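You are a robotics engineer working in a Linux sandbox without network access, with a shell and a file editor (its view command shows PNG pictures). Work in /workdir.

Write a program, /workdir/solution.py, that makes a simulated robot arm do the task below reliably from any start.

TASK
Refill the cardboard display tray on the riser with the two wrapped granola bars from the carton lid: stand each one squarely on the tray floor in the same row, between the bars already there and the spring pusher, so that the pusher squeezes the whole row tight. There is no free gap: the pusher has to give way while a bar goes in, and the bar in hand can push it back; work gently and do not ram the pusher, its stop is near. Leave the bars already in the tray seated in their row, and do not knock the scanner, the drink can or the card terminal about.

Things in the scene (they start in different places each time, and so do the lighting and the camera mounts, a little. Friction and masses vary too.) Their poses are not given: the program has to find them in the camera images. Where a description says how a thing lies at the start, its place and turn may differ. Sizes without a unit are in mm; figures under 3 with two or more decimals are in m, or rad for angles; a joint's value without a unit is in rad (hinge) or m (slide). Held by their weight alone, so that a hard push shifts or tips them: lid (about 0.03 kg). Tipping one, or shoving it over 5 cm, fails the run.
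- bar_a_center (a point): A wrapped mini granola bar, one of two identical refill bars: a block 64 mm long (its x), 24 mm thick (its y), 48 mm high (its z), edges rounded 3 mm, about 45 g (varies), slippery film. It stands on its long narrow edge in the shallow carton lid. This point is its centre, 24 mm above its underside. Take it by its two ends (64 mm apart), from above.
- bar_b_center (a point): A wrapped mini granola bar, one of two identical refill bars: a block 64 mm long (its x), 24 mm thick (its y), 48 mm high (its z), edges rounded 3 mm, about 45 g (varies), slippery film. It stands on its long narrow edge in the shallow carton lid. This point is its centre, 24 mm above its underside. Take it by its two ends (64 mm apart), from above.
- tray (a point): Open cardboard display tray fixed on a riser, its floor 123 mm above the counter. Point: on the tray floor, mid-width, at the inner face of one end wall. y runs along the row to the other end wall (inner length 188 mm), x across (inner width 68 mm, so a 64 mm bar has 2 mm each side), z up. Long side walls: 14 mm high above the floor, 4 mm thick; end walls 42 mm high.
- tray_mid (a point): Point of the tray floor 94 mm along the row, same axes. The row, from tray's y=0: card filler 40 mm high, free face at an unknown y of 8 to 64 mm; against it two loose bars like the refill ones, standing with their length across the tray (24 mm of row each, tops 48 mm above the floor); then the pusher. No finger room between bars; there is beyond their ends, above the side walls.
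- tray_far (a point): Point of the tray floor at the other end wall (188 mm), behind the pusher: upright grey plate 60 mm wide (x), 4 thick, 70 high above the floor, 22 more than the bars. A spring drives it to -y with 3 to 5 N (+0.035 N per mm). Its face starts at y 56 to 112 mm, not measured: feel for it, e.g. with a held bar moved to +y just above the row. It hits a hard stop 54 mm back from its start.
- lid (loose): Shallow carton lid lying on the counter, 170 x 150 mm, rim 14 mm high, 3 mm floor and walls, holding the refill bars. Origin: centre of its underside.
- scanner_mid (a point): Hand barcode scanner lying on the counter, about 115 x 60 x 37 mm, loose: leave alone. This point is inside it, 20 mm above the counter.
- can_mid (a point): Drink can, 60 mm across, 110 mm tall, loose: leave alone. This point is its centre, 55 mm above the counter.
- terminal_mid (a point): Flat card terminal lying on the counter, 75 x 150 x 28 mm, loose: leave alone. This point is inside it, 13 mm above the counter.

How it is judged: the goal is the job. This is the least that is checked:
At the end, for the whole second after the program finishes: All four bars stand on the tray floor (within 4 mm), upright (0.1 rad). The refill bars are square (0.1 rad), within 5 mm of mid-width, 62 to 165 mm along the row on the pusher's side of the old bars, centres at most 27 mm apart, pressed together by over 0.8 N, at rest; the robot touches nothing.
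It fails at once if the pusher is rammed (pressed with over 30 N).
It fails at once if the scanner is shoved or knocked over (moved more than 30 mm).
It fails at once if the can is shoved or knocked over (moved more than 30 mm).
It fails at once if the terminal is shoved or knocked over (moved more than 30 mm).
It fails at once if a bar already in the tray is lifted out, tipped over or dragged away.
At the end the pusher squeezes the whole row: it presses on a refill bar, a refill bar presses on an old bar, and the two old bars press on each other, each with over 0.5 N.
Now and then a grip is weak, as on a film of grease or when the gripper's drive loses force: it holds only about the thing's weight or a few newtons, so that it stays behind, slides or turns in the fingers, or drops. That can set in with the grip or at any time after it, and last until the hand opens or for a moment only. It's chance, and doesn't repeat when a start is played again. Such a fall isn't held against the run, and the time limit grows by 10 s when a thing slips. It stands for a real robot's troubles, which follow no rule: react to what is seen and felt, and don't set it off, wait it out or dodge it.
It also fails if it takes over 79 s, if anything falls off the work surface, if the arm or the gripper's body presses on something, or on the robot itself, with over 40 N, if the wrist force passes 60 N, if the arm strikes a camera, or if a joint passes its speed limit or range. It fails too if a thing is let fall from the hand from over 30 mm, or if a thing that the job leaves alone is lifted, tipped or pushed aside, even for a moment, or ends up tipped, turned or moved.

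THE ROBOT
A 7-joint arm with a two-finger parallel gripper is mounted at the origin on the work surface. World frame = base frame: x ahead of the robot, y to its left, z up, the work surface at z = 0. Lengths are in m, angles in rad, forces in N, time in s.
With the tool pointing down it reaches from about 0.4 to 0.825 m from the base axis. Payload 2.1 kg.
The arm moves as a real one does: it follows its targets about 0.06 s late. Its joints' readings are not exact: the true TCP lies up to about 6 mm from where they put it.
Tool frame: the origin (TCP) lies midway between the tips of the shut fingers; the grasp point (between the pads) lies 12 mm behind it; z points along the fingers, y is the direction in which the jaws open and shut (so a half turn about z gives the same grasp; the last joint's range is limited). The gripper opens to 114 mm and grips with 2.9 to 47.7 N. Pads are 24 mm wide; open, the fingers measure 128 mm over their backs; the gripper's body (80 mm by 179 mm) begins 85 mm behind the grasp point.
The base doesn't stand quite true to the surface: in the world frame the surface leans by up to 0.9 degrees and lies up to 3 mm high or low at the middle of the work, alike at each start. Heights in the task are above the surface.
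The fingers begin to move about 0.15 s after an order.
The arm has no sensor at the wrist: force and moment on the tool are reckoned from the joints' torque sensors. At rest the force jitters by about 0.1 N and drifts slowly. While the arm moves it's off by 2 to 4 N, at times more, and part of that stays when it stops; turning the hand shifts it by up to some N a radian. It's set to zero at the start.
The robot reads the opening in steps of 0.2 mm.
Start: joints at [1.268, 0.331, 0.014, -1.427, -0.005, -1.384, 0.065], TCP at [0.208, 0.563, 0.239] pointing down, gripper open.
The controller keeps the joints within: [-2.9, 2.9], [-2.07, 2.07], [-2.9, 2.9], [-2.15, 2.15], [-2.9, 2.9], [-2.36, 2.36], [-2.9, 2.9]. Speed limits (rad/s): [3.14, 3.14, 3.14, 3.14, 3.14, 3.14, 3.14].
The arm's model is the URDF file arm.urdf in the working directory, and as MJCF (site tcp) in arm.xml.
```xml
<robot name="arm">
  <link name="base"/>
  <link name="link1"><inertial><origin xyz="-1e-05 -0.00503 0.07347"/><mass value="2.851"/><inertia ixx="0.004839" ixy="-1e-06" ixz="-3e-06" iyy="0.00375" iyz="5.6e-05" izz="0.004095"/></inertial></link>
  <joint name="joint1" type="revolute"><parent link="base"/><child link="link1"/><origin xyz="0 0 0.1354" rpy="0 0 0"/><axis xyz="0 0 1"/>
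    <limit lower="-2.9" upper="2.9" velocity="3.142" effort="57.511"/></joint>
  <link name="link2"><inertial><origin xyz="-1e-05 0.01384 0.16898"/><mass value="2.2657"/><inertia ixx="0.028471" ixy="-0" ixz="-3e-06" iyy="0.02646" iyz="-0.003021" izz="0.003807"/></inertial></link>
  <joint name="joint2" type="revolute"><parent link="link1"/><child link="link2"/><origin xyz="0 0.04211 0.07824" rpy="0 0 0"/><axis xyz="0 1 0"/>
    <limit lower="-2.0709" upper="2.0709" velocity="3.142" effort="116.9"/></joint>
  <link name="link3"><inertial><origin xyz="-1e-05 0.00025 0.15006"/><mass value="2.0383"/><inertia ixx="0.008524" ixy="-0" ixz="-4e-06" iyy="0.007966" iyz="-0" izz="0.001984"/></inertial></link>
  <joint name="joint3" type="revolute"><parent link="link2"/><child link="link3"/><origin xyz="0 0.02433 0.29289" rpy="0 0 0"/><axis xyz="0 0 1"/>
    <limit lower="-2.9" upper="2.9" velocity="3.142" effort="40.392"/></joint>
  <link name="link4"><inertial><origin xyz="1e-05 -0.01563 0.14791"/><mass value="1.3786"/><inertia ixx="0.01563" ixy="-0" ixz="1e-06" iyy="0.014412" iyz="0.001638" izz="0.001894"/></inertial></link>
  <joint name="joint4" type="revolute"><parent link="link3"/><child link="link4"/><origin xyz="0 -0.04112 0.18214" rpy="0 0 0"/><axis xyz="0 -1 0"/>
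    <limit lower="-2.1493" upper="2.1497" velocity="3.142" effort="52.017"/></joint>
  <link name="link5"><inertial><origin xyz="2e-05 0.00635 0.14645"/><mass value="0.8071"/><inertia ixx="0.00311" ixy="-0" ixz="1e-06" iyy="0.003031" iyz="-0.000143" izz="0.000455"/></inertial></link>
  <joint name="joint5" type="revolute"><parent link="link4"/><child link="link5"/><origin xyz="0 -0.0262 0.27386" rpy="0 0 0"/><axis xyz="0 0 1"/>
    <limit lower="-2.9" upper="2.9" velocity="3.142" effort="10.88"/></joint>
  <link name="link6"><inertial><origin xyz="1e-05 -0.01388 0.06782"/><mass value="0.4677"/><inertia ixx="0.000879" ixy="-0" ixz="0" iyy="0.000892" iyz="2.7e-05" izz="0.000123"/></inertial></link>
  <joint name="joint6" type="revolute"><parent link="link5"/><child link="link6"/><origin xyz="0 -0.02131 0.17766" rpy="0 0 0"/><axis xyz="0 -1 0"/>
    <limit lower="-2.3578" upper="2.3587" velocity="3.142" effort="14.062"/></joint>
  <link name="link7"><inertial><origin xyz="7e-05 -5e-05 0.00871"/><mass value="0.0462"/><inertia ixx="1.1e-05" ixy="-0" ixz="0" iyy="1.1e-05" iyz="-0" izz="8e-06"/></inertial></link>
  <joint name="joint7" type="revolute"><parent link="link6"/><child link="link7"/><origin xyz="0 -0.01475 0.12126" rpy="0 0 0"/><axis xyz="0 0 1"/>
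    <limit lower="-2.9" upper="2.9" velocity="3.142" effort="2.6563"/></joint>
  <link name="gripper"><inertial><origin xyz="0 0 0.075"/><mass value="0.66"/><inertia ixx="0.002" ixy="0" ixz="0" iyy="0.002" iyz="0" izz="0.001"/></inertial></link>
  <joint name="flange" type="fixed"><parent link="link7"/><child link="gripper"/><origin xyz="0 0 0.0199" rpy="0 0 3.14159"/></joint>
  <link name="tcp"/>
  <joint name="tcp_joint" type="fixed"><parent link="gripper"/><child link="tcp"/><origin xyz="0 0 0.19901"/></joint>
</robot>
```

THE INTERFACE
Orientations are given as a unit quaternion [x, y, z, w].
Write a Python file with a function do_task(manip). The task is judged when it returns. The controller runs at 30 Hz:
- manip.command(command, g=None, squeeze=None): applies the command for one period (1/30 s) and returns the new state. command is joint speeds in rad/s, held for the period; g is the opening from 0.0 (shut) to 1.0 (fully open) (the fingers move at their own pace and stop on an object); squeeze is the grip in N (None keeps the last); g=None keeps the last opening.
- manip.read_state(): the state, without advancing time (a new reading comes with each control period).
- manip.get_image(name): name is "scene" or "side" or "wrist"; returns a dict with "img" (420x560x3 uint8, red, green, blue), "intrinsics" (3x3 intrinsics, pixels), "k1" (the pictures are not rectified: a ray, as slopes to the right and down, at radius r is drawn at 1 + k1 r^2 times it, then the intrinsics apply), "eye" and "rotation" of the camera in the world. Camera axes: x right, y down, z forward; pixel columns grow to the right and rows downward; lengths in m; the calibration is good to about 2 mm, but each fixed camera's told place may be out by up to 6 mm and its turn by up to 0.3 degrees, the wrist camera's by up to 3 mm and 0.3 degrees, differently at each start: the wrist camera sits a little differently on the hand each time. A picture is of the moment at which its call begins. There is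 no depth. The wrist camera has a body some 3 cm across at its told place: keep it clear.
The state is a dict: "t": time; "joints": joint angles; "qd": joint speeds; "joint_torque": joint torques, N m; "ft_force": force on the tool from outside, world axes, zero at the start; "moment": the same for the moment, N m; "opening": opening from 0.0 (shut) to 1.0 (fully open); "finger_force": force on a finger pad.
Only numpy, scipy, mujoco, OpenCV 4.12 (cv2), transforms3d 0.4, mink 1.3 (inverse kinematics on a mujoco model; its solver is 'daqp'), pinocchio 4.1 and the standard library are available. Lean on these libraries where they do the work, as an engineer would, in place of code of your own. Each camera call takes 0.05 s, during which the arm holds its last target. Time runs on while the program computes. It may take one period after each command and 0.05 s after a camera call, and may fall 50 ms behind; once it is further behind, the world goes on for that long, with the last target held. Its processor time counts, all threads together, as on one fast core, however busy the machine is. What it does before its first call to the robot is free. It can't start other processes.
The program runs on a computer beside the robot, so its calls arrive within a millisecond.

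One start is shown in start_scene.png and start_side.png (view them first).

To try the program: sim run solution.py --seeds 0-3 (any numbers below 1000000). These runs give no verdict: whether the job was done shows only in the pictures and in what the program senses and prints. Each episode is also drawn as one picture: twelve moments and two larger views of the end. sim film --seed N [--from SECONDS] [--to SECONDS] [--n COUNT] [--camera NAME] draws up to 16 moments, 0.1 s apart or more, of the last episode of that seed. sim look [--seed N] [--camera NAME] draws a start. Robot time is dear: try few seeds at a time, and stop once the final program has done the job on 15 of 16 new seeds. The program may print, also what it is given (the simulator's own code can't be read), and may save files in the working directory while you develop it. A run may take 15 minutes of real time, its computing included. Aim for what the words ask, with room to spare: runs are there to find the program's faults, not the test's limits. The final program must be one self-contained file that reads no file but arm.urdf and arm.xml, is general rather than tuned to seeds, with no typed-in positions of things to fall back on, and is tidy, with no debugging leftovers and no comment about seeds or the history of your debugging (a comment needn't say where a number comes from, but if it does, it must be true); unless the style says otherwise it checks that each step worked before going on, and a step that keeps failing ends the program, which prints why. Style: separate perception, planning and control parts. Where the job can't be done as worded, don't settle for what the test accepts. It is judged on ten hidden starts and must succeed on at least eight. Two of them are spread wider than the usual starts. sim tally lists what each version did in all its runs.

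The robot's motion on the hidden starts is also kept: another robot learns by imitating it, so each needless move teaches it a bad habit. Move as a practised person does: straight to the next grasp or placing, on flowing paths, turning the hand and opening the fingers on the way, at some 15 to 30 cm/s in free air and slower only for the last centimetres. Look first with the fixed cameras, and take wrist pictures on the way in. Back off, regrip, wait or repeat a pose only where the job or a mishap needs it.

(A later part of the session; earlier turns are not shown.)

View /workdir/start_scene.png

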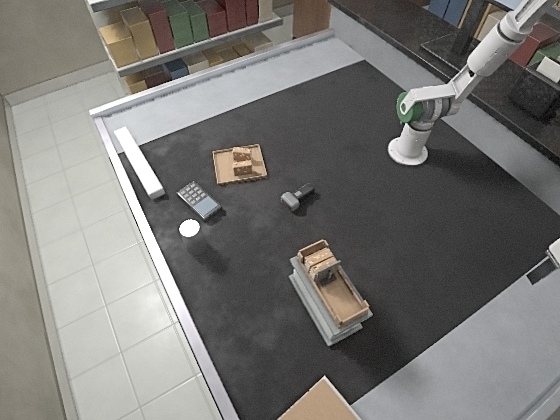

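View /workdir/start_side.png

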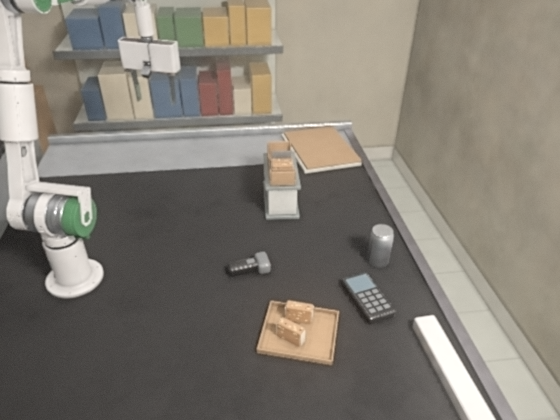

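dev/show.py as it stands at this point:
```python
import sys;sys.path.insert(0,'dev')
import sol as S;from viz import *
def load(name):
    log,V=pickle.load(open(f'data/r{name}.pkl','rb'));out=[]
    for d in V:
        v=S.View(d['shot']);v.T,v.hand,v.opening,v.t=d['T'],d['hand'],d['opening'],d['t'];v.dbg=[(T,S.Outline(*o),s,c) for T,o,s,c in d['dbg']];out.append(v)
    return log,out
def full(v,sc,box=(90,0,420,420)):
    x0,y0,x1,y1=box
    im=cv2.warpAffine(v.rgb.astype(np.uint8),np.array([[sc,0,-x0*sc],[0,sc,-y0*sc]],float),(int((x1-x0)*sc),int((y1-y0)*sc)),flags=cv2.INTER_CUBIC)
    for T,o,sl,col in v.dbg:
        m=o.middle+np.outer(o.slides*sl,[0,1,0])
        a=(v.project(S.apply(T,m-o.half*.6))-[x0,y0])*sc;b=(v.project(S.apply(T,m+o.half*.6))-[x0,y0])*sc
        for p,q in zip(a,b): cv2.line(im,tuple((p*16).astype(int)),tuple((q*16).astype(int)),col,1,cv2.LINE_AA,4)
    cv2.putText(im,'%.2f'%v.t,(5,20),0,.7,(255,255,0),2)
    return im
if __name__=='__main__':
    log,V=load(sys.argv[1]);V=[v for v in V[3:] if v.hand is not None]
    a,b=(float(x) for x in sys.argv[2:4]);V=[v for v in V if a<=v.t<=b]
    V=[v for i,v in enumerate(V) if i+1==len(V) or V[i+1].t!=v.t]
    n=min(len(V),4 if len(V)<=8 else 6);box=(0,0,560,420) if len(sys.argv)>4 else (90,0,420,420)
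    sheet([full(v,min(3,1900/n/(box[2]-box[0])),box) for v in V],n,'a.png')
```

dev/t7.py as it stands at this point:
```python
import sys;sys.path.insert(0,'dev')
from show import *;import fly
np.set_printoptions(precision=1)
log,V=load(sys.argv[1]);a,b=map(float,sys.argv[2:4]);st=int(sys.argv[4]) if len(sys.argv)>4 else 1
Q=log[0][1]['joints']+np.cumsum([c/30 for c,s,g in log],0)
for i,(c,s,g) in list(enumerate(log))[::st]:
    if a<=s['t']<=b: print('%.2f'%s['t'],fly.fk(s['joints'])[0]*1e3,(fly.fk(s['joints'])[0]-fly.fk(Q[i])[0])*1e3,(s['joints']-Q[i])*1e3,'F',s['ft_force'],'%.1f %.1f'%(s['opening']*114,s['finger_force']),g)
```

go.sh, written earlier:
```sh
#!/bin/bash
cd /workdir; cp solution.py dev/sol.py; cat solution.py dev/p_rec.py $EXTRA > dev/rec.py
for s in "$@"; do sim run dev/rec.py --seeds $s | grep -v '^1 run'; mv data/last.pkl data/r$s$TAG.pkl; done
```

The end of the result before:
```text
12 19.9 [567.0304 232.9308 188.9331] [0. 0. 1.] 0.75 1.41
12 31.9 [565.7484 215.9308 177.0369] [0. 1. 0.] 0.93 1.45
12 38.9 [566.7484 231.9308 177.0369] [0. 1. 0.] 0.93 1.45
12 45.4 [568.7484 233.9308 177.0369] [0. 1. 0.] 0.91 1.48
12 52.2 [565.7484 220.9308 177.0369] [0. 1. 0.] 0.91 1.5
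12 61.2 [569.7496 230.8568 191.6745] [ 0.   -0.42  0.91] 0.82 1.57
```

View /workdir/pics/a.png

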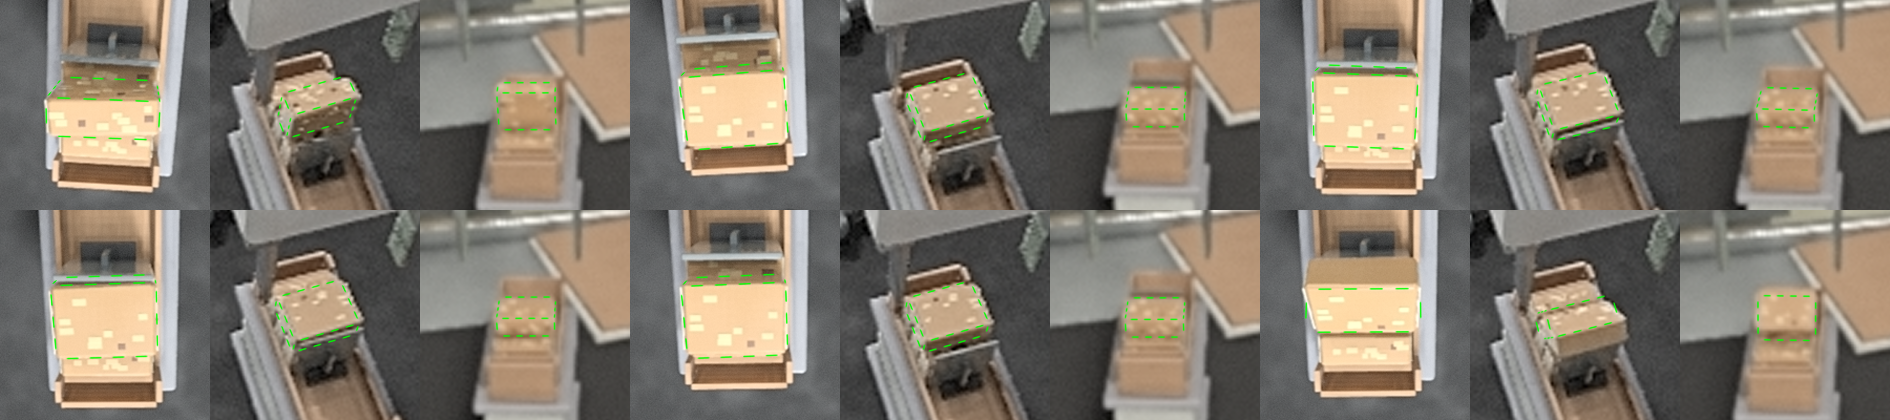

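```bash
cd /workdir; cat > dev/inj.sh <<'E'
#!/bin/bash
# inj.sh seed "[(method, nth call, delay, kind)]"
cat > /workdir/dev/x_inj.py <<EOF
_plan=$2
_armed=[];_count={};_mode=[None,0]
def _hook(name):
    f=getattr(Job,name)
    def w(s,*a):
        _count[name]=_count.get(name,0)+1
        for m,n,d,k in _plan:
            if m==name and n==_count[name]: _armed.append((_now()+d,k))
        return f(s,*a)
    setattr(Job,name,w)
for _n in {p[0] for p in _plan}: _hook(_n)
def _cmd(s,c,g=None,squeeze=None):
    for a in list(_armed):
        if _now()>=a[0]: _armed.remove(a);_mode[:]=a[1],_now();print('%5.2f *** inject'%_now(),a[1])
    if _mode[0] in('limp','drive'):
        if g: _mode[0]=None
        else: squeeze=2.9
    if _mode[0]=='drop':
        if _now()-_mode[1]<.3: g=.62
        else: _mode[0]=None
    st=s.m.command(c,g=g,squeeze=squeeze)
    if _mode[0]=='limp' and st['finger_force']>.5: st=dict(st,finger_force=38.)
    _log.append((c,st,g));return st
_M.command=_cmd
EOF
EXTRA=dev/x_inj.py TAG=${3:-i} /workdir/dev/go.sh $1
E
chmod +x dev/inj.sh; dev/inj.sh 3 "[('open_gap',1,0,'limp'),('carry',3,.15,'drive'),('lower_into_gap',2,.3,'limp')]"; dev/inj.sh 8 "[('carry',1,1.0,'drop')]"
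```

```text
seed 3: stopped at 37.22 s: joint 7 passed its speed limit (37.22 s, 4.78 s of it while the program computed)
  peaks (forces smoothed over 0.04 s; joint_speed as a share of its limit): {'wrist_N': 56.5, 'joint_speed': 1.16}
  printed:
     3.55   refine_bar [ 574.871 -112.217   25.019] d [ 1.343 -1.612] 0.66
     4.83   held [ 0.6   -0.062 -3.31 ] lean 0.0 yaw 0.3 roll -0.0 exp [ 0.042 -0.137 -3.31 ] open 64.2
     6.45   fit_tray [572.618 181.643 121.019] 92.70 pusher 83.0 (exp 83.0) sup 0.76
     6.45     like 0.95 at 0.00
     6.45 *** inject limp
     7.37     like 0.73 at 2.50
      7.4 s: the bar has moved in the fingers
     8.02     like 0.72 at 2.50
     8.02   follow [-0.9   -0.062  6.   ] lean 0.0 yaw 0.3 roll -0.0
     9.54   lower True [  0.216 -39.857  43.017] held [-0.9   -0.062  6.   ] open 64.4
    10.18   recognise (array([0., 2., 0.]), array([0.923]))
    11.08   held [ 0.004  0.676 -3.25 ] lean 0.0 yaw 0.6 roll -0.0 exp [-0.086  0.184 -3.25 ] open 64.2
     11.3 s: the grip has gone weak
    11.93     like 0.98 at 0.00
    13.08   lower True [  0.142 -40.495  43.839] held [ 0.004  0.676 -3.25 ] open 64.2
    13.72   recognise (array([1., 2., 3.]), array([0.887]))
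    14.59   held [-0.499 -0.163 -1.048] lean -0.1 yaw -0.3 roll 0.2 exp [-0.832 -0.409 -1.048] open 64.0
    14.74 *** inject drive
     14.8 s: the grip has gone weak
    15.38     like 0.97 at -0.25
    16.16   lower True [  0.52  -40.439  50.14 ] held [-0.499 -0.163 -1.048] open 64.4
    16.79   recognise (array([0., 0., 3.]), array([0.906]))
    17.69   held [-0.641 -0.109 -2.989] lean 0.0 yaw 0.6 roll 0.0 exp [-0.487 -0.089 -2.989] open 64.0
    18.21     like 0.98 at 0.00
    18.66     like 0.98 at 0.00
    18.66   fit_tray [571.706 181.675 117.203] 92.59 pusher 80.7 (exp 83.0) sup 0.77
    19.71     like 0.71 at 0.00
    20.52     like 0.73 at 0.00
    20.52   fit_tray [571.554 181.33  116.614] 92.64 pusher 98.7 (exp 102.8) sup 0.72
    20.88     like 0.71 at 0.00
    20.88   fit_tray [571.348 181.271 116.915] 92.57 pusher 106.0 (exp 106.6) sup 0.81
    21.19   lower True [ 1.725  9.528 53.177] held [-0.641 -0.109 -2.989] open 64.0
     21.2 s: the bar didn't reach the tray floor
    23.23     like 0.98 at 0.00
    23.84   lower True [ -0.381 -40.171  54.355] held [-0.641 -0.109 -2.989] open 64.0
    24.48   recognise (array([ 0., -1.,  3.]), array([0.867]))
    25.38   held [-1.165  0.118 -2.581] lean -0.0 yaw 0.6 roll 0.0 exp [-0.391 -0.189 -2.58 ] open 64.2
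    25.90     like 0.99 at 0.00
    26.35     like 0.98 at 0.00
    26.35   fit_tray [571.736 181.715 117.098] 92.59 pusher 80.7 (exp 80.7) sup 0.77
    27.33     like 0.81 at -0.25
    27.72     like 0.82 at 0.00
    27.72   fit_tray [571.226 181.218 116.766] 92.52 pusher 106.4 (exp 108.2) sup 0.67
    28.03 *** inject limp
    29.37   lower False [-0.554 -1.392 -5.634] held [-1.165  0.118 -2.581] open 62.9
     29.4 s: the bar didn't reach the tray floor
     30.9 s: found [0.721 0.476 0.01 ] [0. 1. 0.] 0.75 False
     34.1 s: found [0.816 0.496 0.01 ] [0. 1. 0.] 0.52 True
seed 3 drawn, picture: /workdir/pics/film_47_3.png
seed 8: ran (33.75 s, 6.77 s of it while the program computed)
  peaks (forces smoothed over 0.04 s; joint_speed as a share of its limit): {'wrist_N': 33.43, 'joint_speed': 0.54}
  printed:
     4.08   refine_bar [ 597.648 -257.224   23.729] d [2.399 1.666] 0.72
     5.36   held [ 0.725  0.428 -3.185] lean 0.0 yaw 0.0 roll 0.0 exp [ 0.067 -0.196 -3.185] open 64.2
     6.38 *** inject drop
      7.0 s: the bar has left the fingers
      8.7 s: found [ 0.714 -0.067  0.009] [0. 1. 0.] 0.59 False
     10.7 s: found [ 0.71  -0.062  0.009] [0. 1. 0.] 1.01 True
    12.68   refine_bar [710.971 -62.108   8.729] d [ 1.369 -0.512] 0.78
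     13.4 s: the fingers met something on the way down
     14.9 s: found [ 0.71  -0.063  0.009] [0. 1. 0.] 0.97 True
    16.74   refine_bar [710.925 -62.344   8.729] d [1.322 0.252] 0.71
     17.5 s: the fingers met something on the way down
     19.0 s: found [ 0.71  -0.063  0.009] [0. 1. 0.] 0.96 True
    20.85   refine_bar [710.899 -62.53    8.729] d [1.296 0.066] 0.70
     21.7 s: the fingers met something on the way down
     23.1 s: found [ 0.711 -0.063  0.009] [0. 1. 0.] 0.95 True
    24.93   refine_bar [710.921 -62.293   8.729] d [0.319 0.303] 0.71
     25.7 s: the fingers met something on the way down
     27.2 s: found [ 0.71  -0.063  0.009] [0. 1. 0.] 0.94 True
    29.08   refine_bar [710.923 -62.156   8.729] d [1.321 0.44 ] 0.70
     29.9 s: the fingers met something on the way down
     31.3 s: found [ 0.711 -0.063  0.009] [0. 1. 0.] 0.96 True
    Stopped: the bar isn't in the row after 6 tries
seed 8 drawn, picture: /workdir/pics/film_48_8.png
```

```bash
cd /workdir; python dev/show.py 3i 6 32; cp pics/a.png pics/b.png; python dev/show.py 8i 8 15 f; cp pics/a.png pics/c.png; python dev/t7.py 3i 18.9 21.6 3| cut -c1-46,88-; python dev/t7.py 3i 27.7 29.6 3| cut -c1-46,88-; python dev/t7.py 8i 6.3 7.2 2| cut -c1-46,88-; sim film --seed 8 --from 6.4 --to 14 --n 12 --camera side
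```

View /workdir/pics/b.png

View /workdir/pics/c.png

View /workdir/pics/film_48_8.png

```text
18.94 [569.5 238.9 199.6] [ 2.7 -5.2  3.3] [-4 -0.7 -1.8] 64.0 38.0 0.0
19.04 [569.3 242.1 195.2] [ 3.1 -6.   2.8] [-5 -0.8 -1.8] 64.0 38.0 0.0
19.14 [568.8 246.3 192.5] [ 2.7 -5.5  1.8] [-3 -1.9  0.6] 64.0 38.0 0.0
19.24 [568.6 247.7 192.5] [ 2.8 -8.1  2. ] [ -F [-2.5 -2.3  7.6] 64.0 38.0 0.0
19.34 [569.5 250.9 192.5] [ 3.8 -9.2  2.1] [ -F [-0.4 -1.8  7.6] 64.0 38.0 0.0
19.44 [569.6 255.  192.5] [ 4.2 -9.   2.1] [ -F [-0.6 -1.9  6.3] 64.0 38.0 0.0
19.54 [569.7 255.6 192.5] [  4.5 -12.5   2.1] 9] F [-1.5 -2.9  5.7] 64.0 38.0 0.0
19.64 [569.9 256.6 192.5] [  4.8 -15.4   2.1] 2] F [-1.3 -5.8  6.1] 64.0 38.0 0.0
19.79 [570.2 260.4 192.4] [  5.3 -16.1   2. ] 6] F [-0.9 -5.1  5.7] 64.0 38.0 0.0
19.89 [570.4 263.  192.3] [  5.8 -18.8   2. ] 8] F [ 0.6 -4.8  6.8] 64.0 38.0 0.0
19.99 [570.5 266.8 192.2] [  6.1 -18.3   1.9] 3] F [-0.7 -4.   6.9] 64.0 38.0 0.0
20.09 [570.4 269.2 192.2] [  6.3 -17.6   1.8] 2] F [-1.6 -4.7  5.3] 64.0 38.0 0.0
20.19 [570.3 270.2 192.2] [  6.5 -17.8   1.8]  ] F [-1.1 -5.5  5.8] 64.0 38.0 0.0
20.29 [570.3 271.2 192.2] [  6.8 -18.1   1.9] 9] F [-1.5 -5.7  4.8] 64.0 38.0 0.0
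20.39 [570.2 271.8 192.2] [  7.2 -18.6   1.9] 9] F [-1.7 -5.6  5.1] 64.0 38.0 0.0
20.49 [570.2 272.7 192.3] [  7.7 -18.9   2.1] 8] F [-0.5 -5.4  4.3] 64.0 38.0 0.0
20.64 [570.1 274.1 192.5] [  8.2 -19.3   2.4] 6] F [ 0.3 -5.5  4.8] 64.0 38.0 0.0
20.74 [570.  276.6 192.6] [  8.7 -20.7   2.6] 1] F [-0.9 -6.2  7.2] 64.0 38.0 0.0
20.84 [569.3 280.9 192.3] [  8.5 -16.9   2.5] 7] F [ 0.5 -4.5  2.7] 64.0 38.0 0.0
20.99 [569.  281.8 192.1] [  8.4 -15.9   2.6] 2] F [ 1.6 -4.5  4.6] 64.0 38.0 0.0
21.09 [568.9 282.2 191.9] [  8.6 -16.    5.2] 7] F [ 0.7 -4.8  8.4] 64.0 38.0 0.0
21.19 [568.9 284.5 191.4] [  8.8 -13.4  10.8] 3] F [-2.8 -3.1 18.5] 64.0 38.0 0.0
21.29 [568.6 290.5 190. ] [ 8.4 -6.9 14.8] [  F [-4.2 -1.8 26.4] 64.0 38.1 0.0
21.39 [568.  301.1 181.6] [7.5 5.5 8. ] [ 4.2  6.3] 64.0 38.0 0.0
21.49 [567.5 302.2 179.5] [7.  8.8 4.3] [ 5.7  5.7] 64.0 38.0 0.0
21.59 [566.1 301.7 179.8] [ 5.6 10.3 -0. ] [ 74.8 4.4] 64.0 38.0 0.0
27.80 [566.5 280.2 191.8] [ 2.5 -2.8  0.3] [ 0 -5.9 -3.1] 64.2 37.9 0.0
27.90 [566.4 280.7 191.7] [ 2.2 -3.6  1.8] [-1 -6.7 -1.1] 64.2 37.9 0.0
28.00 [566.6 282.9 189.8] [ 2.2 -1.4  4.8] [ 0 -6.3 -1.3] 64.2 37.9 0.0
28.10 [567.7 285.2 184.8] [3.3 1.7 6.2] [ 1.2 .9  0.4] 64.4 38.0 0.0
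28.20 [567.7 286.1 179.4] [3.5 3.9 7.2] [ 2.1 .6  4.2] 64.4 38.0 0.0
28.30 [567.6 287.9 172.4] [3.6 7.2 6.8] [ 2.4 .   3.8] 64.4 38.0 0.0
28.40 [567.5 289.4 165.8] [ 3.6 10.1  6.4] [ 3 -0.   4. ] 64.2 38.0 0.0
28.50 [567.3 288.8 159.6] [ 3.4 11.   6.4] [ 3 -0.3  4.4] 64.0 38.0 0.0
28.60 [566.8 288.1 153.3] [ 2.9 11.7  6.3] [ 3 -0.4  3.4] 63.5 38.0 0.0
28.70 [566.4 287.6 147.2] [ 2.4 12.6  5.6] [ 30.9 3.5] 63.5 38.0 0.0
28.80 [566.2 286.3 142.6] [ 2.1 12.7  4. ] [ 30.4 3.9] 63.3 38.0 0.0
28.90 [566.3 284.8 140.3] [ 2.  12.6  3.5] [ 4 -0.1  3.1] 63.3 38.0 0.0
29.00 [566.4 283.4 138.6] [ 1.9 12.3  3.5] [ 4 -1.1  4.7] 63.3 38.0 0.0
29.10 [566.5 282.1 136.9] [ 1.8 11.7  3.5] [ 4 -0.5  4. ] 63.3 38.0 0.0
29.20 [566.6 279.5 135.2] [1.7 9.3 3.5] [ 4.6 .6  2.9] 63.3 38.0 0.0
29.30 [566.8 276.4 133.5] [1.7 5.7 2.4] [ 4.6 .6  2.8] 63.1 38.0 0.0
29.40 [567.  274.1 132.8] [1.8 2.2 1.6] [ 3.6 .9  2.7] 62.5 38.0 0.0
29.50 [568.2 274.3 132.3] [2.9 0.9 0.7] [ 2.4 .4  3.5] 60.3 38.0 0.0
29.60 [568.2 274.3 132.3] [ 3.1 -0.6  0.2] [ 1 -0.9  3.5] 60.3 3.1 0.7719298245614035
6.31 [ 594.9 -201.1  138. ] [  3.7 -20.1  -2.79.2] F [1.4 3.  0.1] 64.2 37.9 0.0
6.38 [ 593.  -180.2  142.4] [  4.2 -17.   -2.89.7] F [ 1.6  1.1 -1.9] 64.2 37.9 0.0
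6.44 [ 590.2 -161.2  146.9] [  3.6 -15.6  -2.81.1] F [ 3.2  0.9 -1.6] 64.2 37.9 0.62
6.51 [ 586.8 -143.8  151.6] [  2.3 -15.8  -2.81.6] F [ 0.9  0.4 -0.9] 64.2 37.9 0.62
6.58 [ 584.9 -126.7  156.3] [  2.4 -16.2  -2.61.2] F [ 1.   0.8 -1.3] 67.0 0.0 0.62
6.64 [ 582.9 -109.6  161.1] [  2.4 -16.7  -2.40.9] F [ 1.  -0.2 -0.2] 69.8 0.0 0.62
6.71 [580.8 -92.3 165.8] [  2.4 -17.2  -2.4] [] F [ 1.6 -0.1 -0.5] 70.5 0.0 0.62
6.78 [578.9 -75.  170.5] [  2.4 -17.7  -2.4] [] F [ 1.6 -0.9 -0.5] 70.7 0.0 0.0
6.84 [577.  -57.3 175.1] [  2.4 -17.9  -2.4] [] F [ 1.7 -0.1 -0.9] 70.7 0.0 0.0
6.91 [575.1 -39.3 179.8] [  2.5 -17.7  -2.3] [] F [ 2.2  0.  -1.1] 67.7 0.0 0.0
6.97 [573.3 -21.4 184.5] [  2.6 -17.7  -2.3] [] F [1.  1.2 0.2] 60.3 0.0 0.0
7.04 [571.3  -3.5 189. ] [  2.5 -17.2  -2.4] [] F [ 1.7  1.7 -1.2] 51.6 0.0 0.0
7.11 [568.6  14.1 192.7] [  1.4 -14.5  -2.6] [] F [1.8 0.5 0.4] 42.7 0.0 0.0
7.17 [565.9  30.7 195.4] [-0.4 -8.3 -2.8] [-11 [0.6 1.4 0.7] 33.6 0.0 0.0
picture: /workdir/pics/part_2_8.png
```

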